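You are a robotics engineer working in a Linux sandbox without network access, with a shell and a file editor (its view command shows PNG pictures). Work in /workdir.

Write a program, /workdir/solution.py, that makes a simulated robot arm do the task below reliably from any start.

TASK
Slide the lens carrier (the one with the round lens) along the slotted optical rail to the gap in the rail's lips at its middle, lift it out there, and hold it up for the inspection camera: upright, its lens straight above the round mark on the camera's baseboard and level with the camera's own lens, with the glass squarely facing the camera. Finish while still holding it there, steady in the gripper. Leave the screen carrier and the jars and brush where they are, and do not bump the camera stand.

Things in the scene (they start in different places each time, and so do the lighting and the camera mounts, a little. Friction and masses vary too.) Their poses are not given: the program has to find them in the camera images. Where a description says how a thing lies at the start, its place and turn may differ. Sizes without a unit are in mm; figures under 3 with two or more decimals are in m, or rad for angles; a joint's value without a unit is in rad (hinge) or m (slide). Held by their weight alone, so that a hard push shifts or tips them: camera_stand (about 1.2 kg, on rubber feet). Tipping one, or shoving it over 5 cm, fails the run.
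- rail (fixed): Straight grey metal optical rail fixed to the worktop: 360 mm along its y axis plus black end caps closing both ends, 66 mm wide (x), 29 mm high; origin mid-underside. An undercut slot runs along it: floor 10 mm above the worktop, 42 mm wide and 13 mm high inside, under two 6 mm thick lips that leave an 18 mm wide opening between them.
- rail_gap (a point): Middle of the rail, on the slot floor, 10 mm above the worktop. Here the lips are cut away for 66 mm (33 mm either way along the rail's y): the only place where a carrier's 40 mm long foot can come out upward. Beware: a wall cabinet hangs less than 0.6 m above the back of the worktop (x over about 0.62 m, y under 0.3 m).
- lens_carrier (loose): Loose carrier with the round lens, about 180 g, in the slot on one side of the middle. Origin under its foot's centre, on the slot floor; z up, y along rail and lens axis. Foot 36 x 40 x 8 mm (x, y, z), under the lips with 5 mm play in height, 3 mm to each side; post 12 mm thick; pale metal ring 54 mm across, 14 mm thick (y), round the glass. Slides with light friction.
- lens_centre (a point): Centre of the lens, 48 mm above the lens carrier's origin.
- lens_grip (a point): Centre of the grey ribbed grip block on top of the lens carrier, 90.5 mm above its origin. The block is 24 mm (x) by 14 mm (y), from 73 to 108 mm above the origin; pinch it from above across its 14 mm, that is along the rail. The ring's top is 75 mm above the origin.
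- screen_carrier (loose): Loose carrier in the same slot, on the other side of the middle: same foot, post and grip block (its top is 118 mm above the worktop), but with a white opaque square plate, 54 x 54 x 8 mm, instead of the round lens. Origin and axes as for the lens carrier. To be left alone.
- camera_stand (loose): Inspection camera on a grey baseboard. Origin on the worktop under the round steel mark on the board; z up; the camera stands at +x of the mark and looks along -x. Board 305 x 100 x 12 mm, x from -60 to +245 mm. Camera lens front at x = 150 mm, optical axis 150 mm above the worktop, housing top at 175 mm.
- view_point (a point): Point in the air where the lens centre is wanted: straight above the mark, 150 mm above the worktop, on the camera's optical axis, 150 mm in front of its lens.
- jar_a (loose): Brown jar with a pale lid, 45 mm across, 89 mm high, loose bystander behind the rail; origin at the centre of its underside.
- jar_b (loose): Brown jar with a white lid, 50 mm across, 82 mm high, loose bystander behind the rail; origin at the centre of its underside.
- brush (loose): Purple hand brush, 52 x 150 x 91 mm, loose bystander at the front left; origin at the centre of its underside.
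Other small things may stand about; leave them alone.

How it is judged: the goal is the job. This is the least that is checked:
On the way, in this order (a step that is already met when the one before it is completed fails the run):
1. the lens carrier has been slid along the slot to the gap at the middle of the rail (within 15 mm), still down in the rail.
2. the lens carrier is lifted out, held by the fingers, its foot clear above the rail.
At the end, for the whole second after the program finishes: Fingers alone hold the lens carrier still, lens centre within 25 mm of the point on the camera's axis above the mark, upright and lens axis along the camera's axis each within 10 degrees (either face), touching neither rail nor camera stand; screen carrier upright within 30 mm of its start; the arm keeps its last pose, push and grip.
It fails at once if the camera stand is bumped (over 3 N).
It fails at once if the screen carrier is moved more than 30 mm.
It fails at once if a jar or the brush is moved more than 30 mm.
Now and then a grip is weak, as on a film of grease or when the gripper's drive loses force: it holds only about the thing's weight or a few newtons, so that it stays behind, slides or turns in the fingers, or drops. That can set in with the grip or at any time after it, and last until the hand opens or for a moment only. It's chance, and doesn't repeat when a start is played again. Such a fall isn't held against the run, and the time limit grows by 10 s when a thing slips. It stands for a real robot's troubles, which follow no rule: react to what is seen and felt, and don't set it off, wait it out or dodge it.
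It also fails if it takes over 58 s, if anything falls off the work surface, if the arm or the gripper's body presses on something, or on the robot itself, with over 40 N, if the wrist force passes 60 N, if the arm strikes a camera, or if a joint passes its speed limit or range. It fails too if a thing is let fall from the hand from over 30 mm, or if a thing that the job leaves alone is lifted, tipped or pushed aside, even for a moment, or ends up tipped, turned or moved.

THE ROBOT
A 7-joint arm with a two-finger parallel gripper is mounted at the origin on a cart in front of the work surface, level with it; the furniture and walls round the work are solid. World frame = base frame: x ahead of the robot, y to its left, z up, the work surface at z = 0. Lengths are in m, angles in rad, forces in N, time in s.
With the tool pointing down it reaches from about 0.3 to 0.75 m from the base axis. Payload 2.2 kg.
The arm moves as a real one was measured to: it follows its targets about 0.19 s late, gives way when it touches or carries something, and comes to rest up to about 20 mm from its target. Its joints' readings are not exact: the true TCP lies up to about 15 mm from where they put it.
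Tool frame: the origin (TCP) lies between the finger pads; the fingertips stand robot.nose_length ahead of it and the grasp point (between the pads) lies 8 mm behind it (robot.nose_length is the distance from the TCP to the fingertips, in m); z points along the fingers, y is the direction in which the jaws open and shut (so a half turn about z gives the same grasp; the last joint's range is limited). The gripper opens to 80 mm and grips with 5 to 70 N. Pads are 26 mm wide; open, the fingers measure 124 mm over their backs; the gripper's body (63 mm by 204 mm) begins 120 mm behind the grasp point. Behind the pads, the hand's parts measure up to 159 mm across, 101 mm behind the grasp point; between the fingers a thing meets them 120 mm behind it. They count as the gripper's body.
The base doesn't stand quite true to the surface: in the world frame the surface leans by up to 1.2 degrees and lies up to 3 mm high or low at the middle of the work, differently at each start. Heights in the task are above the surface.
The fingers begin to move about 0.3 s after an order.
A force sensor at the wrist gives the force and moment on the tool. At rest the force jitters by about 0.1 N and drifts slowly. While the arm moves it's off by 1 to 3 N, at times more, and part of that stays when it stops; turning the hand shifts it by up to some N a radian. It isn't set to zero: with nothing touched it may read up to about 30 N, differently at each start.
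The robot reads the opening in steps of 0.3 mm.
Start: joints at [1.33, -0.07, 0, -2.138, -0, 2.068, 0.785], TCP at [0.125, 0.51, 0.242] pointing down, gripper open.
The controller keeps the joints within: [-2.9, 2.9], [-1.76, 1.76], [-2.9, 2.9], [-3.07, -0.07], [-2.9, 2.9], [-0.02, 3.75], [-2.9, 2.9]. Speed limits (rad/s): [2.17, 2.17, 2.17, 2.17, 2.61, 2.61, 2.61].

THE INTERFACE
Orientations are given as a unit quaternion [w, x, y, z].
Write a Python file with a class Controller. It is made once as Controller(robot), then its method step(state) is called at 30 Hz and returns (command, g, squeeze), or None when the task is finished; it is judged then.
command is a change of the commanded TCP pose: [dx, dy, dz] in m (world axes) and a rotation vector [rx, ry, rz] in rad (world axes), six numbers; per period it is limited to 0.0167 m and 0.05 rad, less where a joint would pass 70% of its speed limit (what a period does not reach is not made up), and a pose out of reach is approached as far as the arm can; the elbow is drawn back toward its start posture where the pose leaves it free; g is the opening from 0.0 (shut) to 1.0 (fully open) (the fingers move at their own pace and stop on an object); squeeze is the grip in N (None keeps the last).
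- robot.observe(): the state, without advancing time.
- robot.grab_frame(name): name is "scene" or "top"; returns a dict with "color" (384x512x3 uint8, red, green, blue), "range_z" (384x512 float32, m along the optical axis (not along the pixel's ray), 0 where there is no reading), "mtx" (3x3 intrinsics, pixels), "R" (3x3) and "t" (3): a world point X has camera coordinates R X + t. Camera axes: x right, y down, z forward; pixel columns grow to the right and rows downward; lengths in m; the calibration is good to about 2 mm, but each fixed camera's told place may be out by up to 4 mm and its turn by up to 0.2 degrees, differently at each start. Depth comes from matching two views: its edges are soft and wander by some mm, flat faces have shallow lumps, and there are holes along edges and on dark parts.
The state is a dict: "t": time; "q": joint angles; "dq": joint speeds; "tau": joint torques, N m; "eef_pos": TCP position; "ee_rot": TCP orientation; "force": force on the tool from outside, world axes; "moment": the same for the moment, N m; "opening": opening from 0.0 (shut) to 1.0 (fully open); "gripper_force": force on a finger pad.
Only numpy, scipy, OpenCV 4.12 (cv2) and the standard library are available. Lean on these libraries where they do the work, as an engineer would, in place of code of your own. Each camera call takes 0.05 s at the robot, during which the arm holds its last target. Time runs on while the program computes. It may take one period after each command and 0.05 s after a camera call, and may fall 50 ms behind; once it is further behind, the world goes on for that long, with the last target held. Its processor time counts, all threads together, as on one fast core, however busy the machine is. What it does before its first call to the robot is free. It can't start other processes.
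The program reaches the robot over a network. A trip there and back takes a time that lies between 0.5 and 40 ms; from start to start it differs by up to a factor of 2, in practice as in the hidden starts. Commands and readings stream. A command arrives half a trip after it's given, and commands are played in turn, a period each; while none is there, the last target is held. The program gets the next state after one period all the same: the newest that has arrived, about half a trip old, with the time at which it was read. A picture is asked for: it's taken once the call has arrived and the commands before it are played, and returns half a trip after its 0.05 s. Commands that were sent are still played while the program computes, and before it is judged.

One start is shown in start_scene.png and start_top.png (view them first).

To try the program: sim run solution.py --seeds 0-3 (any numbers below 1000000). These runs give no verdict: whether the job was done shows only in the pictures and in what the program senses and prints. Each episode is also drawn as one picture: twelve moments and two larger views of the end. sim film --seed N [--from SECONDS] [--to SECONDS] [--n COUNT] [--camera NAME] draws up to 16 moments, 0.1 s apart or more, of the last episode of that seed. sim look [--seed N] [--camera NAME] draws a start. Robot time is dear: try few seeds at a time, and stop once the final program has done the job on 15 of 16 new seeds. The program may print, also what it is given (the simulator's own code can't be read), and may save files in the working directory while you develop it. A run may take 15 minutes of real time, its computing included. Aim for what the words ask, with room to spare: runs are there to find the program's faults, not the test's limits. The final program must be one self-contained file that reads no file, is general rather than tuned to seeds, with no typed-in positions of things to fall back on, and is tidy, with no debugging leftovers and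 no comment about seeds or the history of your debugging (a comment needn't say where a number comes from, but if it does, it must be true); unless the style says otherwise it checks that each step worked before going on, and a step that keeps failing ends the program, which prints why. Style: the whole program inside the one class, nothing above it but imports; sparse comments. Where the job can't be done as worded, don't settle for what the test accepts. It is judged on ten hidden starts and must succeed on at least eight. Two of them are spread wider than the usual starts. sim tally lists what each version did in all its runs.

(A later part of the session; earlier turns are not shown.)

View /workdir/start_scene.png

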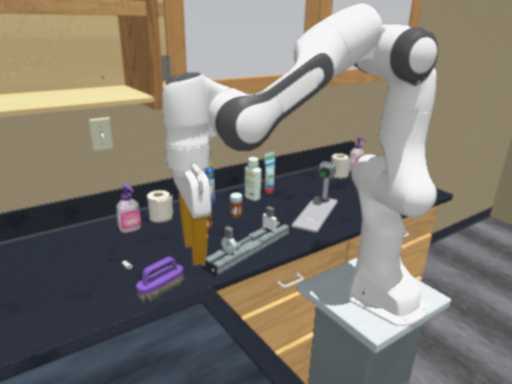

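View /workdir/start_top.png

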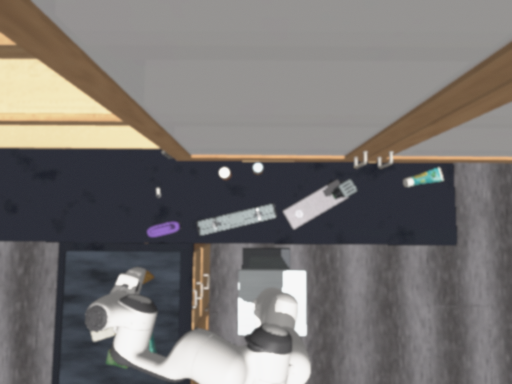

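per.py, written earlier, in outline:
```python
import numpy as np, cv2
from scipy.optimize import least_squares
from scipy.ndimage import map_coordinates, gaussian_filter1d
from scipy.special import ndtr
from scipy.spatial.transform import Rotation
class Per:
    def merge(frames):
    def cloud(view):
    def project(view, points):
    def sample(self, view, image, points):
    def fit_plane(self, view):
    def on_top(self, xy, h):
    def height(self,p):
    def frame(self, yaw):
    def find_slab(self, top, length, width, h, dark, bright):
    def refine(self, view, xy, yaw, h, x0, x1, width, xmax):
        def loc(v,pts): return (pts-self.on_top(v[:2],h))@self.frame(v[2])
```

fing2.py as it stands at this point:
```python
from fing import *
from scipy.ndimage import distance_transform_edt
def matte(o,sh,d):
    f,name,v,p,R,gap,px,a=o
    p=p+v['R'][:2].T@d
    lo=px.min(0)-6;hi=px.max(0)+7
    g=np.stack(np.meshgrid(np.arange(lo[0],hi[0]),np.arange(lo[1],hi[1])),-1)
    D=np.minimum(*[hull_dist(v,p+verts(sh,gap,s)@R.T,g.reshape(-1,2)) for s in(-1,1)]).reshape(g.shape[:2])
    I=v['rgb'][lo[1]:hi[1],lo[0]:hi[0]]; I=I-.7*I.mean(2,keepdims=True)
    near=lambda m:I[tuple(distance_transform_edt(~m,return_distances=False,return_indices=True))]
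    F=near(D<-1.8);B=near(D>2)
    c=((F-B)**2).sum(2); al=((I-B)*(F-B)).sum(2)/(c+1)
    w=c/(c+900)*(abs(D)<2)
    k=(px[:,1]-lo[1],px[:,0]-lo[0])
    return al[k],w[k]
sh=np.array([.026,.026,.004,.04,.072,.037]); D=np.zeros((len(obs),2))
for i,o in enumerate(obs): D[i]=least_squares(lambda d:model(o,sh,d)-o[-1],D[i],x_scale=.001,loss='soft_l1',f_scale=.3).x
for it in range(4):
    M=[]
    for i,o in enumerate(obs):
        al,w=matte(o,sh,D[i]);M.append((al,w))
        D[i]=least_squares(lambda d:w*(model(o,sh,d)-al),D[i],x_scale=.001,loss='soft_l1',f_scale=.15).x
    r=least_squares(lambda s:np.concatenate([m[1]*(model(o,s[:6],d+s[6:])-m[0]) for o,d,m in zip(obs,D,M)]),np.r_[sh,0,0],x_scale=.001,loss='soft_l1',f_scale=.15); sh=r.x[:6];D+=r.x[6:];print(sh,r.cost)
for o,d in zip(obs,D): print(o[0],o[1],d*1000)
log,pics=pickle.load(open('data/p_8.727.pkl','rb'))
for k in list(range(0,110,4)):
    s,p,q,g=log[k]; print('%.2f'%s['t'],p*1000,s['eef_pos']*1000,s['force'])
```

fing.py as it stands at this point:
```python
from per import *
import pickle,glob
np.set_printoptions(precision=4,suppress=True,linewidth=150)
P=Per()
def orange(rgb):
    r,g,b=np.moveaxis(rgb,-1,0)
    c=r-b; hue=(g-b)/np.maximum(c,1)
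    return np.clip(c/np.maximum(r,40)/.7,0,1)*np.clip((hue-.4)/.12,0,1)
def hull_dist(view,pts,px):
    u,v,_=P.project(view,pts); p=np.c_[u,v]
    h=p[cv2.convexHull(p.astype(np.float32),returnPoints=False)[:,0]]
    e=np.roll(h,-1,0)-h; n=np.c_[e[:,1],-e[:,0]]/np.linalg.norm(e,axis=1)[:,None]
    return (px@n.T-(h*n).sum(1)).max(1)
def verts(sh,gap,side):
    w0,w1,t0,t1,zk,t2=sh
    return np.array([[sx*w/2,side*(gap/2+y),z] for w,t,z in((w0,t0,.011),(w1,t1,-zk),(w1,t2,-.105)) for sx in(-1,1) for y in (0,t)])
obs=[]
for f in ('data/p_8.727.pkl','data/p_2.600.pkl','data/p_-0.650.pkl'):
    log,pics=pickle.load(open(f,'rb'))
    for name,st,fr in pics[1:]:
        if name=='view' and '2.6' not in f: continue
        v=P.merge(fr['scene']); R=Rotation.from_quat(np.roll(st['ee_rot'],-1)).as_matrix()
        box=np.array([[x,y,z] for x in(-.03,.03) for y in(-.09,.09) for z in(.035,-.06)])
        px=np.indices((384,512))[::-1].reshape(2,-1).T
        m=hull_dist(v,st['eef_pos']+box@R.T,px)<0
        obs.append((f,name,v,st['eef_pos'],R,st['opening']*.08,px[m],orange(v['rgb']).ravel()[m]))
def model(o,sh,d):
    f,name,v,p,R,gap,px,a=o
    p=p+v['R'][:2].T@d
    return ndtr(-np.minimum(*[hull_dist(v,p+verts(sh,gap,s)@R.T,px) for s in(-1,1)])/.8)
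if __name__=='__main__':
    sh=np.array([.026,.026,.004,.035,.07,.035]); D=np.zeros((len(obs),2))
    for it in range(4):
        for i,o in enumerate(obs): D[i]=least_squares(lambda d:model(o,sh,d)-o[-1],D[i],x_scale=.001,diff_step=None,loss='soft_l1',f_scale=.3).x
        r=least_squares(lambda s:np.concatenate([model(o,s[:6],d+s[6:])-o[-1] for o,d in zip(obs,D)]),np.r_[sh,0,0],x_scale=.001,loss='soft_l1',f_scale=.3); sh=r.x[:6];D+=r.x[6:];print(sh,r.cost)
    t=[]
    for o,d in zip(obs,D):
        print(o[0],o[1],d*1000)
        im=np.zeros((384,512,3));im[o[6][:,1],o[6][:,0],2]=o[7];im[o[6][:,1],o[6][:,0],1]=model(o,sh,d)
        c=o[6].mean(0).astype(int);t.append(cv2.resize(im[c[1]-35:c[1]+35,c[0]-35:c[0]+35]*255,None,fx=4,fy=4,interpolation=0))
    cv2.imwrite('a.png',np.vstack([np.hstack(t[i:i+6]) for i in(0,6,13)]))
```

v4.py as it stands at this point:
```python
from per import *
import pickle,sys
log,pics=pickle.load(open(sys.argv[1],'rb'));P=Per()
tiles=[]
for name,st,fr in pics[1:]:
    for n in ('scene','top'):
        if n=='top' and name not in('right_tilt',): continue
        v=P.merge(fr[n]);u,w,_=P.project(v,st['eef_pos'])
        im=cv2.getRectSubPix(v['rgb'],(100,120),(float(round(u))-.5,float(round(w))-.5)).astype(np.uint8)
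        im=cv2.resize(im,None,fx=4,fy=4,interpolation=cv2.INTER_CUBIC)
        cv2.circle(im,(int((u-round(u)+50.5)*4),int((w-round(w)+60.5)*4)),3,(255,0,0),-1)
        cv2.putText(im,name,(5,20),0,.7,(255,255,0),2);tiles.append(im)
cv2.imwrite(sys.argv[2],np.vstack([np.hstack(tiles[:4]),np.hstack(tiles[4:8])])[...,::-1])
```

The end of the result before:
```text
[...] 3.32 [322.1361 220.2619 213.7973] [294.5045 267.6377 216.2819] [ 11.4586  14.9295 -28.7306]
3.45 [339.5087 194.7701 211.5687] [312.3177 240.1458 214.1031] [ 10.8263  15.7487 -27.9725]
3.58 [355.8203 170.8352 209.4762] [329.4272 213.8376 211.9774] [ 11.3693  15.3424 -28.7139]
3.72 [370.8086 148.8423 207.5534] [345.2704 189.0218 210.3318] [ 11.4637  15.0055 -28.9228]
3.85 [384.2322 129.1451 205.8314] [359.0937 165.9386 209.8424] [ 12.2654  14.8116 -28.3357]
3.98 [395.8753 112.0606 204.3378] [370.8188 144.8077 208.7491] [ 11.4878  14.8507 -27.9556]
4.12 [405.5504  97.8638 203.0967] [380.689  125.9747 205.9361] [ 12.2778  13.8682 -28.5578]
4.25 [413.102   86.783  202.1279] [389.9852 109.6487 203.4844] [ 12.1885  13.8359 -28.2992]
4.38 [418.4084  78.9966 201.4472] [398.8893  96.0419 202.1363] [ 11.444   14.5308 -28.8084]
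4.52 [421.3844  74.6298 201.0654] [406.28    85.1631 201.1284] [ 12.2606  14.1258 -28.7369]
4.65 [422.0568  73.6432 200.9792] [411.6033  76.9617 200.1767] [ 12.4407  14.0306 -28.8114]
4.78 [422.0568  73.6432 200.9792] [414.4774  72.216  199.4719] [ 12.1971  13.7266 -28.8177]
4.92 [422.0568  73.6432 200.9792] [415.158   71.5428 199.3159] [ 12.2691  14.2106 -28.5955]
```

```bash
cd /workdir; cat > out.py <<'E'
from per import *
class O(Per):
    @staticmethod
    def box(xs, ys, zs):
        return np.array([[x, y, z] for x in xs for y in ys for z in zs])
    def carrier_parts(self, lens):
        a = np.linspace(0, 2 * np.pi, 24, endpoint=False)
        ring = np.array([[.027 * np.cos(t), y, .048 + .027 * np.sin(t)] for t in a for y in (-.007, .007)])
        plate = self.box((-.027, .027), (-.004, .004), (.021, .075))
        return [ring if lens else plate, self.box((-.012, .012), (-.007, .007), (.073, .108))]
    def finger_parts(self, gap):
        return [np.vstack([self.box((-.013, .013), (s * gap / 2, s * (gap / 2 + t)), (z,)) for t, z in ((.004, .011), (.039, -.07), (.038,-.09))]) for s in (-1, 1)]
    def outline(self, view, parts, covers=()):
        hulls = []
        for part in [*parts, *covers]:
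            u, v, _ = self.project(view, part)
            hulls.append(cv2.convexHull(np.float32(np.c_[u, v]))[:, 0])
        points, normals = [], []
        for hull in hulls[:len(parts)]:
            for a, b in zip(hull, np.roll(hull, -1, 0)):
                length = np.linalg.norm(b - a)
                count = int(np.ceil(length))
                for k in range(count):
                    p = a + (b - a) * (k + .5) / count
                    if all(h is hull or cv2.pointPolygonTest(h, p.tolist(), True) < -1 for h in hulls):
                        points.append(p)
                        normals.append([(b - a)[1] / length, (a - b)[0] / length, length / count])
        return np.array(points), np.array(normals)
    def match(self, view, parts, covers=(), reach=.025, orange=False):
        points, normals = self.outline(view, parts, covers)
        scale = self.project(view, parts[0].mean(0))[2] / view["K"][0, 0]
        up=4
        n = int(reach / scale * up)
        lo = np.floor(points.min(0) - n / up - 2)
        size = (np.ceil(points.max(0) + n / up + 2 - lo) * up).astype(int)
        image = view["rgb"][..., 0] - view["rgb"][..., 2] if orange else view["rgb"]
        crop = cv2.warpAffine(image, np.array([[1 / up, 0, lo[0]], [0, 1 / up, lo[1]]]), tuple(size), flags=cv2.INTER_CUBIC | cv2.WARP_INVERSE_MAP, borderMode=cv2.BORDER_REPLICATE)
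        crop = cv2.GaussianBlur(crop, (0, 0), 1.5)
        gy, gx = np.gradient(crop * up, axis=(0, 1))
        score = np.zeros((2 * n + 1, 2 * n + 1))
        for (u, v), (nx, ny, w) in zip(np.rint((points - lo) * up).astype(int), normals):
            win = np.s_[v - n:v + n + 1, u - n:u + n + 1]
            across = gx[win] * nx + gy[win] * ny
            along = gy[win] * nx - gx[win] * ny
            if orange: across, along = -across, abs(along)
            else: across, along = np.linalg.norm(across, axis=2)/1.73, np.linalg.norm(along, axis=2)/1.73
            score += w * (across-.5*along) / (np.hypot(across, along) + 20)
        score /= normals[:, 2].sum()
        i = np.unravel_index(score.argmax(), score.shape)
        self.dbg=(view['rgb'],points+(np.array(i[::-1]) - n) / up)
        return (np.array(i[::-1]) - n) / up * scale, score[i]
def tile(P,txt=''):
    rgb,p=P.dbg;c=np.rint(p.mean(0)).astype(int)
    im=cv2.resize(np.pad(rgb,((40,40),(40,40),(0,0)))[c[1]+15:c[1]+65,c[0]+15:c[0]+65].astype(np.uint8),None,fx=5,fy=5,interpolation=cv2.INTER_CUBIC)
    for q in ((p-c+25.5)*5).astype(int): cv2.circle(im,tuple(map(int,q)),1,(255,0,0),-1)
    cv2.putText(im,txt,(3,15),0,.5,(255,255,0),1)
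    return im[...,::-1]
if __name__=='__main__':
    import pickle,time
    np.set_printoptions(precision=1,suppress=True,linewidth=150)
    T=[]
    for f in ('data/p_8.727.pkl','data/p_2.600.pkl','data/p_-0.650.pkl'):
        log,pics=pickle.load(open(f,'rb'));P=O();d=pics[0][2]
        top=P.merge(d['top']); sc=P.merge(d['scene'])
        a,b=P.fit_plane(top),P.fit_plane(sc)
        P.plane=np.r_[.6*a[:2]+.4*b[:2],0]; P.up=np.r_[-P.plane[:2],1]; P.up/=np.linalg.norm(P.up)
        for v,c in ((top,a),(sc,b)):
            v['depth']*=v['eye'][2]/(v['eye'][2]-c[2]); v['height']=P.height(P.cloud(v))
        dark=np.median(top['grey'][abs(top['height'])<.006])
        r=P.find_slab(top,.36,.066,.027,dark,0); v=P.refine(top,r[1],r[2],.029,-.18,.18,.066,1)[0]
        F=P.frame(v[2]-np.pi/2); o=P.on_top(v[:2],.01)
        l=(P.cloud(top)-o)@F; S=[]
        for s in(-1,1):
            m=(abs(l[...,0])<.03)&(s*l[...,1]>.03)&(s*l[...,1]<.19)&(l[...,2]>.05)&(l[...,2]<.13)
            S.append(np.average(l[m][:,1],weights=l[m][:,2]-.05))
        print(f,np.array(S)*1000)
        for name,st,fr in pics[1:7]:
            v=P.merge(fr['scene']); R=Rotation.from_quat(np.roll(st['ee_rot'],-1)).as_matrix()
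            fp=[st['eef_pos']+p@R.T for p in P.finger_parts(st['opening']*.08)]; cv=[st['eef_pos']+P.box((-.034,.034),(-.11,.11),(-.09,-.2))@R.T]
            t=time.process_time();dd,s=P.match(v,fp,cv,.035,True);t=time.process_time()-t
            txt='%-10s %s %.2f %.3fs'%(name,dd*1000,s,t)
            if name=='right_tilt':
                T.append(tile(P));dd,s=P.match(P.merge(fr['top']),fp,cv,.035,True);txt+=' top %s %.2f'%(dd*1000,s);T.append(tile(P))
            for y in S:
                for lens in (1,0):
                    dd,s=P.match(v,[o+(p+[0,y,0])@F.T for p in P.carrier_parts(lens)],reach=.02); txt+=' | %s %.2f'%(dd*1000,s)
                    if name=='mid':T.append(tile(P,'%.2f'%s))
            print(txt)
    cv2.imwrite('a.png',np.vstack([np.hstack(T[i:i+6]) for i in(0,6,12)]))
E
python3 out.py
```

View /workdir/a.png

```text
data/p_8.727.pkl [-110.2  117.2]
mid        [6.5 7.3] 0.56 0.013s | [9.4 0. ] 0.48 | [9.4 1.9] 0.35 | [ 9.2 -2.5] 0.31 | [ 6.7 -4.2] 0.40
left       [7.  7.8] 0.53 0.014s | [ 9.4 -0.9] 0.51 | [9.4 1.9] 0.41 | [ 7.6 -8.4] 0.30 | [ 8.4 -1.7] 0.39
left_half  [7.1 6.3] 0.45 0.013s | [ 9.4 -0.9] 0.51 | [9.4 1.9] 0.41 | [ 7.6 -8.4] 0.29 | [ 8.4 -1.7] 0.40
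left_shut  [7.2 5.6] 0.51 0.008s | [ 9.4 -0.9] 0.51 | [9.4 1.9] 0.41 | [ 7.6 -7.6] 0.29 | [ 8.4 -1.7] 0.39
right_half [6.3 9. ] 0.57 0.007s | [9.4 0.9] 0.43 | [10.4  2.8] 0.33 | [ 9.2 -2.5] 0.31 | [ 6.7 -4.2] 0.40
right_tilt [ 7.1 10.7] 0.59 0.007s top [-2.   6.1] 0.47 | [9.4 0. ] 0.46 | [9.4 2.8] 0.34 | [ 9.2 -2.5] 0.31 | [ 6.7 -3.4] 0.40
data/p_2.600.pkl [-123.8  122.4]
mid        [0.8 6. ] 0.65 0.015s | [  0.  -13.2] 0.42 | [ 0.  -5.3] 0.48 | [ 1.6 -3.9] 0.46 | [ 0.8 -2.4] 0.37
left       [2.9 6.5] 0.60 0.016s | [  0.  -13.2] 0.42 | [ 0.  -5.3] 0.47 | [ 1.6 -2.4] 0.43 | [ 0.8 -1.6] 0.32
left_half  [1.5 5.9] 0.62 0.015s | [  0.  -13.2] 0.42 | [ 0.  -5.3] 0.47 | [ 1.6 -3.1] 0.42 | [ 0.8 -1.6] 0.32
left_shut  [0.7 5.9] 0.57 0.008s | [  0.  -13.2] 0.42 | [ 0.  -5.3] 0.47 | [ 1.6 -3.1] 0.42 | [ 0.8 -3.1] 0.33
right_half [0.  7.4] 0.58 0.012s | [  0.  -12.3] 0.40 | [ 0.9 -4.4] 0.46 | [ 1.6 -3.1] 0.47 | [ 0.8 -2.4] 0.37
right_tilt [1.6 5.7] 0.46 0.009s top [-4.1 12.2] 0.46 | [  0.  -13.2] 0.40 | [ 0.  -5.3] 0.46 | [ 1.6 -3.9] 0.47 | [ 0.8 -2.4] 0.37
data/p_-0.650.pkl [-95.7 101.2]
mid        [-3.3  9.1] 0.57 0.013s | [-0.9  7.5] 0.38 | [-2.8  8.4] 0.31 | [-3.5  3.5] 0.39 | [-4.3  4.3] 0.50
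left       [-0.8  9.6] 0.52 0.014s | [0.  8.4] 0.35 | [ 0.  13.1] 0.30 | [-3.5  3.5] 0.35 | [-3.5  5.2] 0.42
left_half  [-0.8  8.9] 0.57 0.013s | [0.  8.4] 0.35 | [ 0.  13.1] 0.30 | [-4.3  2.6] 0.36 | [-4.3  4.3] 0.46
left_shut  [-2.4  8.1] 0.56 0.007s | [0.  8.4] 0.35 | [ 0.  13.1] 0.30 | [-5.2  0. ] 0.36 | [-4.3  5.2] 0.46
right_half [-3.6  8. ] 0.55 0.011s | [0.  7.5] 0.38 | [-0.9  8.4] 0.31 | [-3.5  2.6] 0.39 | [-4.3  4.3] 0.50
Traceback (most recent call last):
  File "/workdir/out.py", line 83, in <module>
    T.append(tile(P));dd,s=P.match(P.merge(fr['top']),fp,cv,.035,True);txt+=' top %s %.2f'%(dd*1000,s);T.append(tile(P))
                           ~~~~~~~^^^^^^^^^^^^^^^^^^^^^^^^^^^^^^^^^^^^
  File "/workdir/out.py", line 34, in match
    lo = np.floor(points.min(0) - n / up - 2)
                  ~~~~~~~~~~^^^
ValueError: zero-size array to reduction operation minimum which has no identity
```

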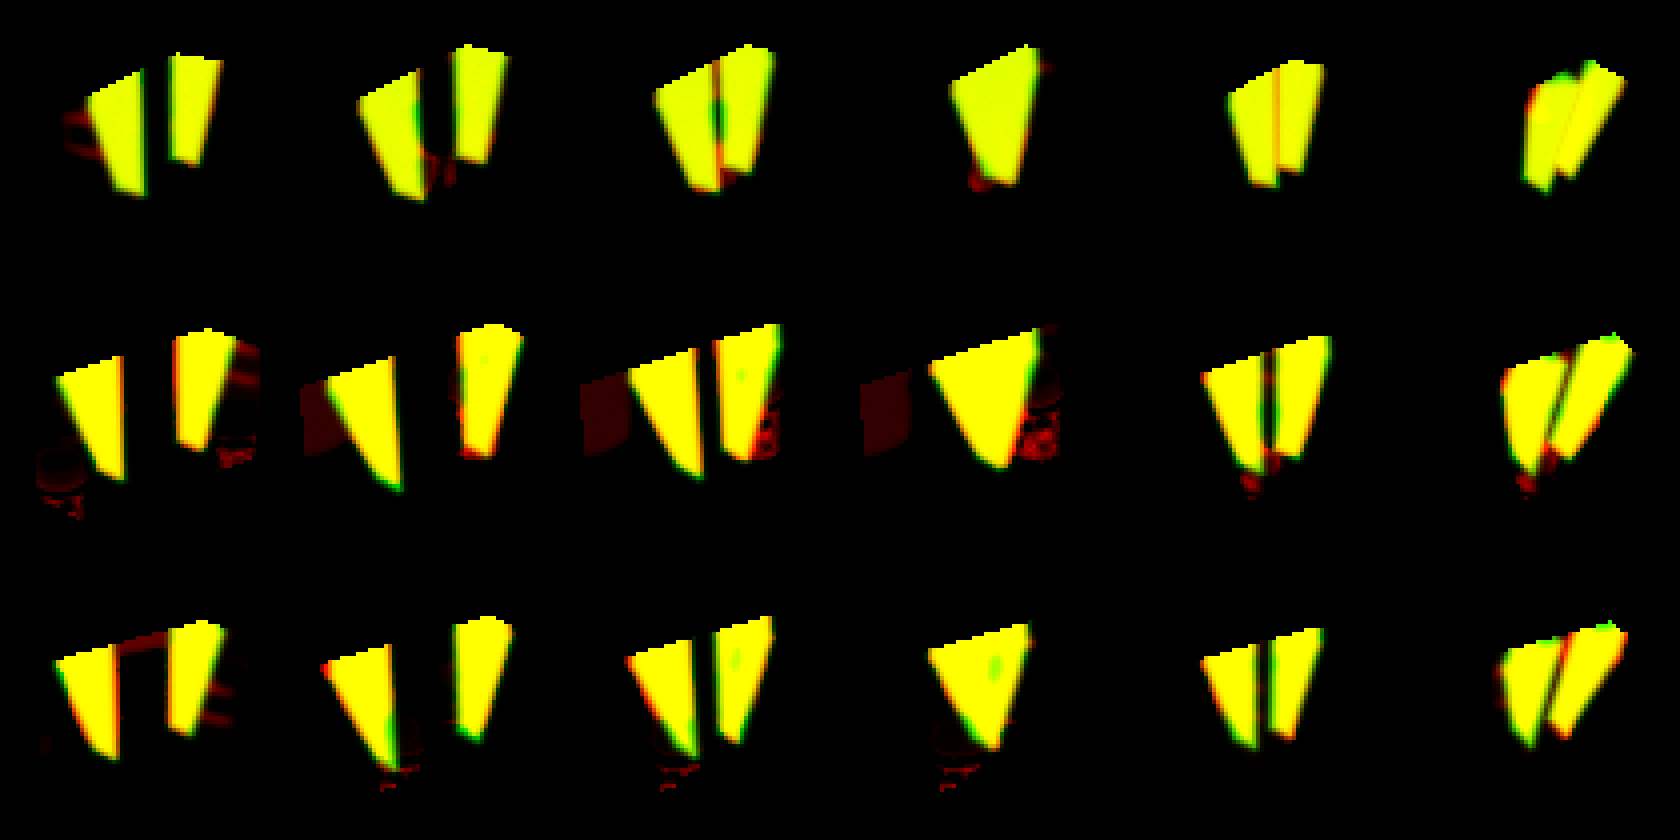

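```bash
cd /workdir; sed -i 's/        scale = self.project(view, parts/        if len(points)<10: return np.zeros(2),0\n&/' out.py; python3 out.py | tail -2
```

View /workdir/a.png

```text
right_half [-3.6  8. ] 0.55 0.011s | [0.  7.5] 0.38 | [-0.9  8.4] 0.31 | [-3.5  2.6] 0.39 | [-4.3  4.3] 0.50
right_tilt [-0.9  6.2] 0.56 0.009s top [0. 0.] 0.00 | [0.  7.5] 0.38 | [-0.9  8.4] 0.31 | [-4.3  2.6] 0.39 | [-4.3  4.3] 0.50
```

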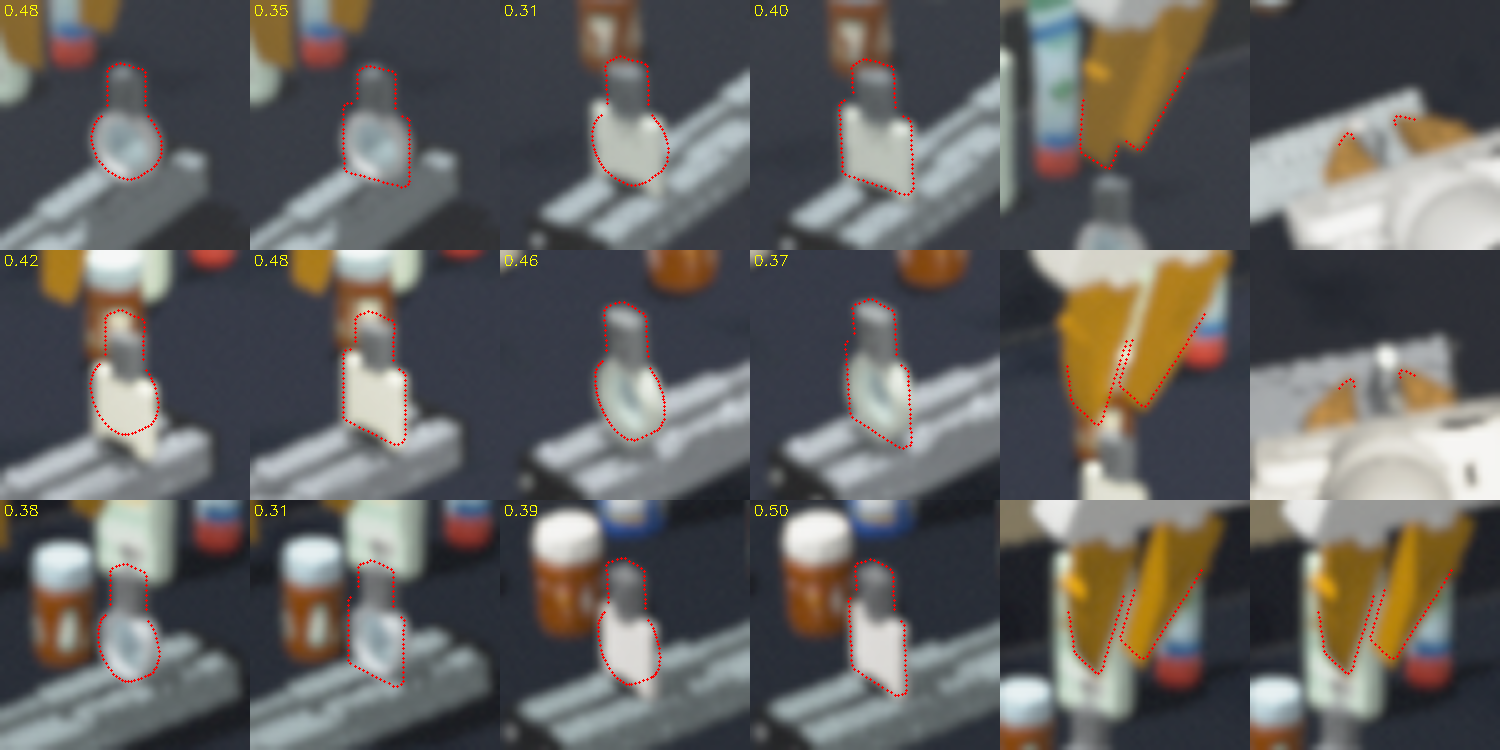

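```bash
cd /workdir; cat > solution.py <<'E'
from collections import deque

import cv2
import numpy as np
from scipy.ndimage import map_coordinates
from scipy.optimize import least_squares
from scipy.spatial.transform import Rotation
from scipy.special import ndtr


class Controller:
    """Slides the lens carrier to the rail's gap, lifts it out and holds it before the camera.

    Places are kept in the top camera's version of the world. The scene camera and
    the arm's readings are both registered to it before the hand goes near anything.
    """

    RATE = 30
    LAG_TICKS = 6
    JAW_SPAN = 0.08
    PAD_SETBACK = 0.008
    SQUEEZE = 50.0
    APPROACH_GAP = 0.05
    FLOOR, RAIL_TOP, BOARD_TOP = 0.010, 0.029, 0.012
    LENS_Z, GRIP_Z, VIEW_Z = 0.048, 0.0905, 0.150
    CARRY_Z = 0.135
    WORK_MIDDLE = np.array([0.45, 0.0])
    DOWN = Rotation.from_euler("x", np.pi)

    def __init__(self, robot):
        self.robot = robot
        self.state = robot.observe()
        self.ref, self.ref_rot = self.state["eef_pos"].copy(), self.tool_rot()
        self.sent, self.sent_rot = self.ref, self.ref_rot
        self.trail = deque([(self.ref, self.ref_rot)], maxlen=self.LAG_TICKS)
        self.trim, self.trim_rot = np.zeros(3), np.zeros(3)
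        self.force_zero = self.state["force"].copy()
        self.forces = deque(maxlen=5)
        self.arm_error = np.zeros(3)
        self.scene_error = np.zeros(3)
        self.jaw = 1.0
        self.job = self.run()

    def step(self, state):
        self.state = state
        self.forces.append(state["force"])
        try:
            return next(self.job), self.jaw, self.SQUEEZE
        except StopIteration:
            return None
        except RuntimeError as why:
            self.say(f"giving up: {why}")
            return None

    def say(self, text):
        print(f"{self.state['t']:5.1f} s  {text}")

    # ---- the job

    def run(self):
        self.survey()
        yield from self.register()
        place = self.lens_start
        for _ in range(4):
            yield from self.grasp(place, self.rail_rot)
            yield from self.slide_to_gap()
            if not (yield from self.lift_out()):
                place = yield from self.release_in_rail()
                continue
            if (yield from self.present()):
                self.say("holding the lens before the camera")
                return
            raise RuntimeError("lost it")
        raise RuntimeError("the carrier keeps slipping")

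    def register(self):
        """Show the leaning fingers to both cameras; also tell the lens from the screen."""
        spot = self.gap[:2] * max(1.0, 0.48 / np.linalg.norm(self.gap[:2]))
        spot = self.on_top(spot, 0.21)
        sight = self.rail_rot.inv().apply(self.top_eye - spot)
        lean = np.radians(25) - np.arctan2(sight[0], sight[2])
        yield from self.move(spot, self.rail_rot * self.leaning(lean), speed=0.35)
        for _ in range(3):
            yield from self.settle(0.003)
            self.identify(self.look("scene"))
            views = self.look("scene"), self.look("top")
            found = [self.find_fingers(view, 0.035) for view in views]
            if min(score for _, score in found) > 0.25:
                across = np.vstack([self.across(view, spot) for view in views])
                self.arm_error += np.linalg.lstsq(across, np.concatenate([s for s, _ in found]), rcond=None)[0]
                self.say(f"arm readings are off by {np.round(self.arm_error * 1e3, 1)} mm {found}")
                return
            lean += np.radians(4)
            spot = spot + 0.02 * self.up
            yield from self.move(spot, self.rail_rot * self.leaning(lean))
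        raise RuntimeError("the fingers cannot be seen")

    def grasp(self, place, rot):
        """Pinch the grip block of the carrier standing at the given place."""
        self.held_rot = self.leaning(self.lean).inv()
        self.held_at = np.array([0, 0, -self.PAD_SETBACK]) - self.held_rot.apply([0, 0, self.GRIP_Z])
        tcp, hand = self.hand_for(place, rot)
        for _ in range(3):
            self.jaw = self.APPROACH_GAP / self.JAW_SPAN
            yield from self.move(tcp + 0.05 * self.up, hand)
            yield from self.settle()
            self.correct_arm(self.look("scene"))
            self.tare()
            if (yield from self.move(tcp, hand, speed=0.08, limit=6.0)):
                yield from self.settle()
                self.tare()
                yield from self.set_jaw(0.0)
                self.say(f"grip: {self.jaw_gap() * 1e3:.1f} mm, {self.state['gripper_force']:.0f} N, load {np.round(self.load(), 1)}")
                if self.holding():
                    return
                yield from self.set_jaw(self.APPROACH_GAP)
            self.say("missed the grip block")
        raise RuntimeError("the grip block cannot be pinched")

    def slide_to_gap(self):
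        along = self.rail_rot.apply([0, 1, 0])
        tcp, hand = self.tcp() + 0.0015 * self.up, self.hand_for(self.gap, self.rail_rot)[1]
        left = (self.gap - self.carried()[0]) @ along
        for _ in range(4):
            if abs(left) > 0.002:
                tcp = tcp + left * along
                if not (yield from self.move(tcp, hand, speed=0.08, limit=15.0, give=True)):
                    self.say(f"the carrier binds in the slot: {np.round(self.load(), 1)} N")
                yield from self.settle(give=True)
            seen = self.find_in_rail(self.look("scene"), self.carried()[0], gripped=True)
            left = (self.gap - seen) @ along
            self.say(f"carrier is {left * 1e3:.1f} mm from the gap's middle, load {np.round(self.load(), 1)}")
            if abs(left) < 0.005:
                return
            tcp = tcp + ((self.tcp() - tcp) @ along) * along
        raise RuntimeError("the carrier does not reach the gap")

    def lift_out(self):
        self.pick = self.tcp(), self.ref_rot
        tcp, hand = self.pick
        for rise in (0.016, self.CARRY_Z - self.FLOOR):
            free = yield from self.move(tcp + rise * self.up, hand, speed=0.05 if rise < 0.02 else 0.15, limit=10.0, give=True)
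            yield from self.settle(0.003, give=True)
            slip = self.slip(self.look("scene"))
            self.say(f"lifted {rise * 1e3:.0f} mm, slip {slip}, load {np.round(self.load(), 1)}")
            if not free or not self.holding() or slip is None or slip[1] > 0.006:
                return False
        return True

    def release_in_rail(self):
        tcp, hand = self.pick
        yield from self.move(tcp, hand, speed=0.05, limit=5.0)
        yield from self.set_jaw(self.APPROACH_GAP)
        yield from self.move(tcp + 0.05 * self.up, hand)
        yield from self.settle(0.003)
        return self.find_in_rail(self.look("scene"), self.gap)

    def present(self):
        tcp, hand = self.hand_for(self.view_place, self.view_rot)
        over = tcp + (self.CARRY_Z - self.VIEW_Z + self.LENS_Z) * self.up
        yield from self.move(over, hand, speed=0.3)
        yield from self.move(tcp, hand, speed=0.1)
        yield from self.settle()
        view = self.look("scene")
        self.correct_arm(view)
        self.say(f"slip {self.slip(view)} load {np.round(self.load(), 1)}")
        yield from self.move(tcp, hand, speed=0.1)
        yield from self.settle()
        self.say(f"slip {self.slip(self.look('scene'))} load {np.round(self.load(), 1)}")
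        return self.holding()

    # ---- the arm

    def tool_rot(self):
        return Rotation.from_quat(np.roll(self.state["ee_rot"], -1))

    def tcp(self):
        return self.state["eef_pos"] + self.arm_error

    def jaw_gap(self):
        return self.state["opening"] * self.JAW_SPAN

    def holding(self):
        return 0.011 < self.jaw_gap() < 0.0175

    def tare(self):
        self.force_zero = np.mean(self.forces, 0)

    def load(self):
        return np.mean(self.forces, 0) - self.force_zero

    def leaning(self, lean):
        """Hand in a carrier's frame: jaws along y, wrist leaning toward -x."""
        return self.DOWN * Rotation.from_euler("y", lean)

    def hand_for(self, place, rot):
        hand = rot * self.held_rot.inv()
        return place - hand.apply(self.held_at), hand

    def carried(self):
        hand = self.tool_rot()
        return self.tcp() + hand.apply(self.held_at), hand * self.held_rot

    def servo(self, give=False):
        """One period: the reference plus a trim that takes out the arm's standing error."""
        then, then_rot = self.trail[0]
        gain = 2.5 / self.RATE / (1 + (np.linalg.norm(self.ref - then) / 0.015) ** 2)
        nudge = gain * (then - self.state["eef_pos"])
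        if give:
            load = self.rail_rot.inv().apply(self.load())
            excess = (load - np.clip(load, -3.5, 3.5)) * [1, 0, 1]
            nudge = self.rail_rot.inv().apply(nudge)
            nudge = self.rail_rot.apply(np.where(excess != 0, 0.003 * excess / self.RATE, nudge))
        self.trim = np.clip(self.trim + nudge, -0.03, 0.03)
        if (self.ref_rot * then_rot.inv()).magnitude() < 0.02:
            self.trim_rot = np.clip(self.trim_rot + gain * (then_rot * self.tool_rot().inv()).as_rotvec(), -0.08, 0.08)
        self.trail.append((self.ref, self.ref_rot))
        shift = self.ref + self.trim - self.sent
        turn = (Rotation.from_rotvec(self.trim_rot) * self.ref_rot * self.sent_rot.inv()).as_rotvec()
        shift *= min(1.0, 0.016 / (np.linalg.norm(shift) + 1e-12))
        turn *= min(1.0, 0.048 / (np.linalg.norm(turn) + 1e-12))
        self.sent, self.sent_rot = self.sent + shift, Rotation.from_rotvec(turn) * self.sent_rot
        return np.r_[shift, turn]

    def move(self, tcp, hand, speed=0.25, limit=25.0, give=False):
        """Smooth straight move; stops and returns False if the load passes the limit."""
        start, start_rot = self.ref, self.ref_rot
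        shift, turn = tcp - self.arm_error - start, (hand * start_rot.inv()).as_rotvec()
        length = np.linalg.norm(shift)
        seconds = max(1.57 * length / speed, 1.57 * np.linalg.norm(turn) / 1.0, 2.2 * np.sqrt(length), 0.2)
        for s in 0.5 - 0.5 * np.cos(np.linspace(0, np.pi, int(seconds * self.RATE) + 1)[1:]):
            if np.linalg.norm(self.load()) > limit:
                self.halt()
                return False
            self.ref, self.ref_rot = start + s * shift, Rotation.from_rotvec(s * turn) * start_rot
            yield self.servo(give)
        return True

    def halt(self):
        self.ref, self.ref_rot = self.state["eef_pos"].copy(), self.tool_rot()
        self.trail.extend([(self.ref, self.ref_rot)] * self.LAG_TICKS)

    def settle(self, within=0.0012, give=False):
        places = deque(maxlen=5)
        for tick in range(int(1.5 * self.RATE)):
            yield self.servo(give)
            places.append(self.state["eef_pos"])
            near = np.linalg.norm(self.ref - places[-1]) < within
            square = (self.ref_rot * self.tool_rot().inv()).magnitude() < 6 * within
            if tick >= 9 and near and square and np.linalg.norm(places[-1] - places[0]) < within / 2:
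                return

    def set_jaw(self, gap):
        self.jaw = gap / self.JAW_SPAN
        gaps = deque(maxlen=6)
        for tick in range(2 * self.RATE):
            yield np.zeros(6)
            gaps.append(self.jaw_gap())
            if tick > 0.6 * self.RATE and np.ptp(gaps) < 0.0004:
                return

    # ---- cameras

    def look(self, name, count=2):
        frames = [self.robot.grab_frame(name) for _ in range(count)]
        depths = np.array([f["range_z"] for f in frames])
        valid = (depths > 0).sum(0)
        depth = np.where(2 * valid >= count, depths.sum(0) / np.maximum(valid, 1), np.nan)
        frame = frames[0]
        eye = -frame["R"].T @ frame["t"] + (self.scene_error if name == "scene" else 0)
        rgb = np.mean([f["color"] for f in frames], 0, dtype=np.float32)
        return {"rgb": rgb, "depth": depth, "eye": eye, "K": frame["mtx"], "R": frame["R"]}

    @staticmethod
    def rays(view):
        v, u = np.indices(view["depth"].shape)
        return np.dstack([u, v, np.ones_like(u)]) @ (np.linalg.inv(view["K"]).T @ view["R"])

    def cloud(self, view):
        return view["eye"] + self.rays(view) * view["depth"][..., None]

    @staticmethod
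    def project(view, points):
        p = (points - view["eye"]) @ (view["K"] @ view["R"]).T
        return p[..., 0] / p[..., 2], p[..., 1] / p[..., 2], p[..., 2]

    def sample(self, view, image, points):
        u, v, _ = self.project(view, points)
        return map_coordinates(image, [v, u], order=1, mode="nearest")

    def across(self, view, point):
        """2 x 3 map from a small move of the point to its move in the picture, in metres."""
        c = view["R"] @ (point - view["eye"])
        return view["R"][:2] - np.outer(c[:2] / c[2], view["R"][2])

    def behind(self, view, points):
        """How far beyond the points the camera sees; negative where they are hidden."""
        return self.sample(view, view["depth"], points) - self.project(view, points)[2]

    # ---- the worktop and what stands on it

    def on_top(self, xy, height):
        z = (xy - self.WORK_MIDDLE) @ self.slope
        return np.concatenate([xy, np.asarray(z)[..., None]], -1) + height * self.up

    def height(self, points):
        return points[..., 2] - (points[..., :2] - self.WORK_MIDDLE) @ self.slope

    def level(self, yaw):
        return self.tilt * Rotation.from_euler("z", yaw)

    def fit_worktop(self, view):
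        p = self.cloud(view)[::2, ::2].reshape(-1, 3)
        p = p[(abs(p[:, 2]) < 0.03) & (abs(p[:, 0] - 0.52) < 0.22) & (abs(p[:, 1]) < 0.6)]
        terms = np.c_[p[:, :2] - self.WORK_MIDDLE, np.ones(len(p))]
        keep = np.ones(len(p), bool)
        for _ in range(6):
            plane = np.linalg.lstsq(terms[keep], p[keep, 2], rcond=None)[0]
            off = p[:, 2] - terms @ plane
            keep = abs(off) < 2.2 * off[keep].std()
        return plane

    def survey(self):
        top, scene = self.look("top", 4), self.look("scene")
        planes = self.fit_worktop(top), self.fit_worktop(scene)
        self.slope = 0.6 * planes[0][:2] + 0.4 * planes[1][:2]
        self.tilt = Rotation.from_rotvec([self.slope[1], -self.slope[0], 0])
        self.up = self.tilt.apply([0, 0, 1])
        self.top_eye = top["eye"]
        # The worktop's known height is better than the depth's scale.
        self.top_scale = top["eye"][2] / (top["eye"][2] - planes[0][2])
        top["depth"] *= self.top_scale
        cloud = self.cloud(top)
        top["height"], top["grey"] = self.height(cloud), top["rgb"].mean(2)

        xy, yaw = self.find_slab(top, 0.36, 0.066, self.RAIL_TOP)
        xy, yaw = self.fit_slab(top, xy, yaw, (-0.18, 0.18), 0.066, self.RAIL_TOP, 0.2)
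        self.gap, self.rail_rot = self.on_top(xy, self.FLOOR), self.level(yaw - np.pi / 2)
        local = (cloud - self.gap) @ self.rail_rot.as_matrix()
        self.carriers = []
        for side in (-1, 1):
            p = local[(abs(local[..., 0]) < 0.03) & (abs(side * local[..., 1] - 0.11) < 0.08) & (abs(local[..., 2] - 0.09) < 0.04)]
            if len(p) < 4:
                raise RuntimeError("a carrier is missing from the rail")
            self.carriers.append(self.gap + self.rail_rot.apply([0, np.average(p[:, 1], weights=p[:, 2] - 0.05), 0]))

        top["grey"][(abs(local[..., 0]) < 0.045) & (abs(local[..., 1]) < 0.2)] = 0
        xy, yaw = self.find_slab(top, 0.305, 0.1, self.BOARD_TOP)
        yaw = max((yaw, yaw - np.pi), key=lambda a: self.housing_seen((top, scene), xy, a))
        xy = xy - 0.0925 * np.array([np.cos(yaw), np.sin(yaw)])
        xy, yaw = self.fit_slab(top, xy, yaw, (-0.06, 0.245), 0.1, self.BOARD_TOP, 0.15)
        self.mark, self.stand_rot = self.on_top(xy, 0), self.level(yaw)
        self.view_place = self.on_top(xy, self.VIEW_Z - self.LENS_Z)
        self.view_rot = self.level(yaw % np.pi - np.pi / 2)

        p = cloud[(abs(cloud[..., 2] - 0.65) < 0.15) & (cloud[..., 0] > 0.45) & (abs(cloud[..., 1] + 0.1) < 0.3)]
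        self.cabinet_x = np.median(p[:, 0]) if len(p) > 100 else np.inf
        self.lean = self.lean_needed()
        self.say(f"gap at {np.round(self.gap, 3)}, mark at {np.round(self.mark, 3)}, yaw {np.degrees(yaw):.0f}, cab {self.cabinet_x:.3f}, lean {np.degrees(self.lean):.0f} deg")

    def lean_needed(self):
        """Least lean of the hand that keeps the wrist off the cabinet's doors and handles."""
        wrist_radius, handles, margin = 0.048, 0.035, 0.02
        for lean in np.radians(np.arange(0, 31, 2)):
            wrists = [self.on_top(place[:2], self.CARRY_Z + self.GRIP_Z) + (rot * self.leaning(lean)).apply([0, 0, -0.28])
                      for place, rot in ((self.gap, self.rail_rot), (self.mark, self.view_rot))]
            if max(w[0] for w in wrists) + wrist_radius + handles + margin < self.cabinet_x:
                break
        return lean

    def find_slab(self, top, length, width, height):
        """Coarse centre and heading of a pale slab on the dark worktop; hidden parts do not count."""
        cell = 0.005
        grid = np.stack(np.meshgrid(np.arange(0.2, 0.8, cell), np.arange(-0.7, 0.7, cell), indexing="ij"), -1)
        points = self.on_top(grid, height)
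        level = self.sample(top, top["height"], points)
        pale = self.sample(top, top["grey"], points) > 1.8 * np.median(top["grey"][abs(top["height"]) < 0.006])
        evidence = np.where(pale & (level > -0.03), abs(level - height) < 0.018, -1).astype(np.float32)
        evidence[~(level < 0.15)] = 0
        k = np.arange(-42, 43) * cell
        best = (0.3, None, None)
        for yaw in np.radians(np.arange(0, 180, 4)):
            c, s = np.cos(yaw), np.sin(yaw)
            outside = np.maximum(abs(k[:, None] * c + k * s) - length / 2, abs(k * c - k[:, None] * s) - width / 2)
            kernel = np.float32(np.clip(-2 * outside / cell, -1, 1) * (outside < 0.02))
            score = cv2.filter2D(evidence, -1, kernel / abs(kernel).sum(), borderType=cv2.BORDER_CONSTANT)
            if score.max() > best[0]:
                best = (score.max(), grid.reshape(-1, 2)[score.argmax()], yaw)
        if best[1] is None:
            raise RuntimeError(f"nothing {length * 1e3:.0f} by {width * 1e3:.0f} mm is in sight")
        return best[1:]

    def fit_slab(self, top, xy, yaw, ends, width, height, clear_to):
        """Refine a slab's pose by fitting a blurred rectangle to the pixels along its edge."""
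        origin, rays = self.on_top(xy, height), self.rays(top)
        points = top["eye"] + rays * ((origin - top["eye"]) @ self.up / (rays @ self.up))[..., None]
        hidden = cv2.dilate(np.uint8(~(top["height"] < height + 0.03)), np.ones((3, 3))) > 0
        use = (np.linalg.norm(points - origin, axis=2) < 0.25) & ~hidden
        points, grey = points[use], top["grey"][use]

        def inside(fit, p):
            x, y, _ = self.level(fit[2]).inv().apply(p - self.on_top(fit[:2], height)).T
            return np.array([x - ends[0], ends[1] - x, width / 2 - abs(y)])

        def misfit(fit, p, seen):
            return fit[3] + (fit[4] - fit[3]) * ndtr((inside(fit, p) + fit[5]) / 0.004).prod(0) - seen

        fit = np.r_[xy, yaw, 0, 0, 0]
        for _ in range(3):
            edges = inside(fit, points)
            depth = edges.min(0)
            band = (abs(depth) < 0.013) & (edges[0] + ends[0] < clear_to)
            fit[3:5] = np.median(grey[band & (depth < -0.005)]), np.median(grey[band & (depth > 0.005)])
            fit = least_squares(misfit, fit, args=(points[band], grey[band]), loss="soft_l1", f_scale=8,
                                x_scale=[0.001, 0.001, 0.01, 5, 5, 0.001], max_nfev=15).x
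        return fit[:2], fit[2]

    def housing_seen(self, views, board_xy, yaw):
        points = self.on_top(board_xy, 0) + self.level(yaw).apply(self.box((0.08, 0.1, 0.12), (-0.01, 0.01), (0.145, 0.16)))
        beyond = np.concatenate([self.behind(view, points) for view in views])
        return np.sum(abs(beyond) < 0.06) - np.sum(beyond > 0.06)

    # ---- outlines of the fingers and carriers

    @staticmethod
    def box(xs, ys, zs):
        return np.array([[x, y, z] for x in xs for y in ys for z in zs])

    def carrier_parts(self, place, rot, lens=True):
        """Convex parts: ring or plate, grip block, post, foot."""
        turns = np.linspace(0, 2 * np.pi, 24, endpoint=False)
        ring = np.array([[0.027 * np.cos(a), y, self.LENS_Z + 0.027 * np.sin(a)] for a in turns for y in (-0.007, 0.007)])
        parts = [ring if lens else self.box((-0.027, 0.027), (-0.004, 0.004), (0.021, 0.075)),
                 self.box((-0.012, 0.012), (-0.007, 0.007), (0.073, 0.108)),
                 self.box((-0.006, 0.006), (-0.006, 0.006), (0.008, 0.022)),
                 self.box((-0.018, 0.018), (-0.02, 0.02), (0, 0.008))]
        return [place + rot.apply(p) for p in parts]

    def hand_parts(self):
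        """Convex parts: two wedge-shaped fingers and the gripper's body."""
        half, profile = self.jaw_gap() / 2, ((0.004, self.robot.nose_length), (0.039, -0.07), (0.038, -0.115))
        parts = [np.vstack([self.box((-0.013, 0.013), (s * half, s * (half + thick)), (z,)) for thick, z in profile]) for s in (-1, 1)]
        parts.append(self.box((-0.034, 0.034), (-0.11, 0.11), (-0.105, -0.2)))
        return [self.tcp() + self.tool_rot().apply(p) for p in parts]

    def outline(self, view, parts, covers):
        """Rows of (u, v, outward normal, length) along the parts' joint outline, less the covers."""
        hulls = [cv2.convexHull(np.float32(np.column_stack(self.project(view, p)[:2])))[:, 0] for p in (*parts, *covers)]
        rows = []
        for hull in hulls[:len(parts)]:
            for a, edge in zip(hull, np.roll(hull, -1, 0) - hull):
                length = np.linalg.norm(edge)
                count = int(np.ceil(length))
                for k in range(count):
                    p = (a + edge * (k + 0.5) / count).tolist()
                    if all(h is hull or cv2.pointPolygonTest(h, p, True) < -1 for h in hulls):
                        rows.append([*p, edge[1] / length, -edge[0] / length, length / count])
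        return np.array(rows)

    def match(self, view, parts, covers=(), reach=0.02, orange=False):
        """Shift in the picture, in metres, that best lays the outline on edges, and its score."""
        rows = self.outline(view, parts, covers)
        if len(rows) < 12:
            return np.zeros(2), 0.0
        fine = 4
        cell = self.project(view, parts[0].mean(0))[2] / view["K"][0, 0] / fine
        n = int(reach / cell)
        corner = np.floor(rows[:, :2].min(0) - n / fine - 2)
        size = (np.ceil(rows[:, :2].max(0) + n / fine + 2 - corner) * fine).astype(int)
        image = view["rgb"][..., 0] - view["rgb"][..., 2] if orange else view["rgb"]
        crop = cv2.warpAffine(image, np.c_[np.eye(2) / fine, corner], tuple(size),
                              flags=cv2.INTER_CUBIC | cv2.WARP_INVERSE_MAP, borderMode=cv2.BORDER_REPLICATE)
        dv, du = np.gradient(cv2.GaussianBlur(crop, (0, 0), 1.5) * fine, axis=(0, 1))
        score = np.zeros((2 * n + 1, 2 * n + 1))
        for (u, v), (nu, nv, weight) in zip(np.rint((rows[:, :2] - corner) * fine).astype(int), rows[:, 2:].tolist()):
            window = np.s_[v - n:v + n + 1, u - n:u + n + 1]
            normal, tangent = du[window] * nu + dv[window] * nv, dv[window] * nu - du[window] * nv
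            if orange:
                normal, tangent = -normal, abs(tangent)
            else:
                normal, tangent = (np.sqrt(np.einsum("ijk,ijk->ij", g, g) / 3) for g in (normal, tangent))
            score += weight * (normal - 0.5 * tangent) / (np.hypot(normal, tangent) + 20)
        best = np.unravel_index(score.argmax(), score.shape)
        return (np.array(best[::-1]) - n) * cell, score[best] / rows[:, 4].sum()

    def find_fingers(self, view, reach=0.015):
        parts = self.hand_parts()
        return self.match(view, parts[:2], parts[2:], reach, orange=True)

    def correct_arm(self, view):
        shift, score = self.find_fingers(view)
        self.say(f"fingers {np.round(shift * 1e3, 1)} {score:.2f}")
        if score > 0.35:
            self.arm_error = self.arm_error + np.linalg.pinv(self.across(view, self.tcp())) @ shift

    def identify(self, view):
        """Decide which carrier has the lens, and register the scene camera on the two."""
        fits = [[self.match(view, self.carrier_parts(place, self.rail_rot, lens)[:2], reach=0.025) for lens in (False, True)]
                for place in self.carriers]
        roundness = [round_fit[1] - square_fit[1] for square_fit, round_fit in fits]
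        tints = []
        for place, fit in zip(self.carriers, fits):
            centre = place + self.LENS_Z * self.up + np.linalg.pinv(self.across(view, place)) @ max(fit, key=lambda f: f[1])[0]
            points = centre + self.rail_rot.apply(self.box(np.linspace(-0.008, 0.008, 5), (0,), np.linspace(-0.008, 0.008, 5)))
            red, blue = (self.sample(view, view["rgb"][..., c], points).mean() for c in (0, 2))
            tints.append((blue - red) / (blue + red))
        lens = int(np.argmax(np.add(roundness, tints)))
        shifts = [np.linalg.pinv(self.across(view, self.carriers[i])) @ fits[i][i == lens][0] for i in (0, 1)]
        self.scene_error = self.scene_error - np.mean(shifts, 0)
        self.lens_start, self.screen = self.carriers[lens], self.carriers[1 - lens]
        self.say(f"lens {lens} round {np.round(roundness, 2)} tint {np.round(tints, 3)} shifts {np.round(np.array(shifts).ravel() * 1e3, 1)}")

    def find_in_rail(self, view, guess, gripped=False):
        along = self.rail_rot.apply([0, 1, 0])
        guess = self.gap + ((guess - self.gap) @ along) * along
        parts = self.carrier_parts(guess, self.rail_rot)
        shift, score = self.match(view, parts[:1 if gripped else 2], self.hand_parts())
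        if score < 0.2:
            raise RuntimeError("the lens carrier cannot be seen in the rail")
        across = self.across(view, guess)
        return guess + np.linalg.solve(across @ np.c_[along, self.up], shift)[0] * along

    def slip(self, view):
        """Sideways and downward slip of the carrier in the fingers; None if either is not seen."""
        place, rot = self.carried()
        finger_shift, finger_score = self.find_fingers(view)
        parts = self.carrier_parts(place - 0.012 * self.up, rot)
        shift, score = self.match(view, parts[:1], self.hand_parts(), reach=0.03)
        self.say(f"   ring {np.round(shift * 1e3, 1)} {score:.2f} fingers {np.round(finger_shift * 1e3, 1)} {finger_score:.2f}")
        if finger_score < 0.35 or score < 0.25:
            return None
        sideways = np.cross(place - view["eye"], self.up)
        axes = np.c_[sideways / np.linalg.norm(sideways), -self.up]
        return np.linalg.solve(self.across(view, place) @ axes, shift - finger_shift) + [0, 0.012]
E
cat > devtail.py <<'E'

Base=Controller
class Controller(Base):
    def __init__(s,robot):
        s.log=[];s.pics=[];s.marks=[];s.msgs=[]
        super().__init__(robot); s.tag='%.3f'%s.state['force'][0]; print('tag',s.tag)
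    def look(s,name,count=2):
        v=super().look(name,count)
        s.pics.append((name,dict(s.state),dict(rgb=v['rgb'].astype(np.float16),depth=v['depth'].astype(np.float32),eye=v['eye'],K=v['K'],R=v['R']),{k:getattr(s,k,None) for k in('arm_error','held_at','held_rot')}))
        v['id']=len(s.pics)-1
        return v
    def match(s,view,parts,covers=(),reach=.02,orange=False,**k):
        r=super().match(view,parts,covers,reach,orange,**k)
        s.marks.append((view['id'],parts,covers,r)); return r
    def step(s,state):
        try: r=super().step(state)
        except Exception:
            import traceback; print(traceback.format_exc()); r=None
        s.log.append((state,s.ref.copy(),s.trim.copy(),s.jaw,s.load()))
        if r is None:
            import pickle
            keep={k:v for k,v in s.__dict__.items() if k not in('robot','job')}
            pickle.dump(keep,open('data/r_%s.pkl'%s.tag,'wb'))
        return r
E
cat > dev.sh <<'E'
cat solution.py devtail.py > dev.py; sim run dev.py --seeds $1
E
sh dev.sh 0-2
```

```text
seed 0: ran (20.91 s, 0.88 s of it while the program computed)
  peaks (forces smoothed over 0.04 s; joint_speed as a share of its limit): {'wrist_N': 5.06, 'joint_speed': 0.36}
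  printed:
    tag 8.727
      0.0 s  gap at [0.44  0.082 0.011], mark at [ 0.391 -0.277 -0.003], yaw -36, cab 0.590, lean 0 deg
      4.5 s  lens 0 round [ 0.11 -0.09] tint [ 0.07  -0.007] shifts [-5.3 -6.6 -0.1 -2.2 -7.8  3.9]
      4.5 s  arm readings are off by [-1.3  4.  -8.3] mm [(array([-0.00247221,  0.00906477]), np.float64(0.5493618749940264)), (array([-0.00389088,  0.00194544]), np.float64(0.5085361561498783))]
      7.3 s  fingers [0.9 1.8] 0.52
     10.8 s  grip: 11.6 mm, 50 N, load [ 0.1 -0.2 -0.4]
     14.5 s  carrier is 0.9 mm from the gap's middle, load [ 0.9  0.6 -2. ]
     15.8 s     ring [ 1.8 -4.5] 0.49 fingers [1.7 0. ] 0.48
     15.8 s  lifted 16 mm, slip [0.00016134 0.00698738], load [ 0.5  0.2 -2.1]
     19.4 s  giving up: the lens carrier cannot be seen in the rail
seed 1: ran (20.89 s, 0.88 s of it while the program computed)
  peaks (forces smoothed over 0.04 s; joint_speed as a share of its limit): {'wrist_N': 5.51, 'joint_speed': 0.48}
  printed:
    tag 2.600
      0.0 s  gap at [0.425 0.253 0.011], mark at [ 0.438 -0.126  0.   ], yaw -60, cab 0.596, lean 0 deg
      4.0 s  lens 1 round [-0.06  0.1 ] tint [-0.037  0.033] shifts [ 1.5 -3.1  5.4  1.1 -1.6  2.6]
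      4.0 s  arm readings are off by [-9.7  3.6 -6.2] mm [(array([0.00224887, 0.0097451 ]), np.float64(0.6443801318189502)), (array([-0.00289913,  0.00966376]), np.float64(0.5386588092678228))]
      6.8 s  fingers [1.5 0.7] 0.61
     10.4 s  grip: 11.6 mm, 50 N, load [ 0.4 -0.3  0.6]
     14.3 s  carrier is -0.9 mm from the gap's middle, load [ 0.3  0.1 -1.5]
     15.7 s     ring [-1.7 -5. ] 0.50 fingers [-1.6  0. ] 0.61
     15.7 s  lifted 16 mm, slip [5.15665234e-05 6.29359093e-03], load [ 0.1 -0.2 -1.7]
     19.3 s  giving up: the lens carrier cannot be seen in the rail
seed 2: ran (24.29 s, 0.84 s of it while the program computed)
  peaks (forces smoothed over 0.04 s; joint_speed as a share of its limit): {'wrist_N': 2.58, 'joint_speed': 0.49}
  printed:
    tag -0.650
      0.0 s  gap at [0.507 0.169 0.013], mark at [ 0.413 -0.2   -0.003], yaw -45, cab 0.587, lean 6 deg
      4.3 s  lens 0 round [ 0.08 -0.1 ] tint [ 0.072 -0.011] shifts [-2.3  2.8 -6.6 -0.5  3.5 -3.6]
      4.3 s  arm readings are off by [-1.2  0.6 -1.2] mm [(array([0.00081679, 0.00163359]), np.float64(0.581144660921587)), (array([-0.00099428,  0.00099428]), np.float64(0.5154090019942112))]
      7.0 s  fingers [-1.8  0.9] 0.51
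     10.5 s  grip: 11.9 mm, 50 N, load [ 0.2 -0.2 -0.4]
     13.7 s  carrier is -0.7 mm from the gap's middle, load [ 0.   0.  -1.7]
     15.4 s     ring [ 0.9 -6.3] 0.51 fingers [3.5 1.7] 0.44
     15.4 s  lifted 16 mm, slip [-0.00238139  0.00286956], load [ 0.   0.3 -1.6]
     18.0 s     ring [-0.9 -8.7] 0.53 fingers [1.7 0.8] 0.51
     18.0 s  lifted 125 mm, slip [-0.00234719  0.00148375], load [-0.1  0.1 -1.7]
     22.1 s  fingers [0. 0.] 0.00
     22.1 s     ring [-3.8 -6.7] 0.62 fingers [0. 0.] 0.00
     22.1 s  slip None load [ 1.   0.  -1.6]
     22.8 s     ring [-3.8 -6.7] 0.62 fingers [0. 0.] 0.00
     22.8 s  slip None load [ 0.9  0.1 -1.7]
     22.8 s  holding the lens before the camera
seed 0 drawn, picture: /workdir/pics/film_14_0.png
seed 1 drawn, picture: /workdir/pics/film_14_1.png
seed 2 drawn, picture: /workdir/pics/film_14_2.png
3 run
```

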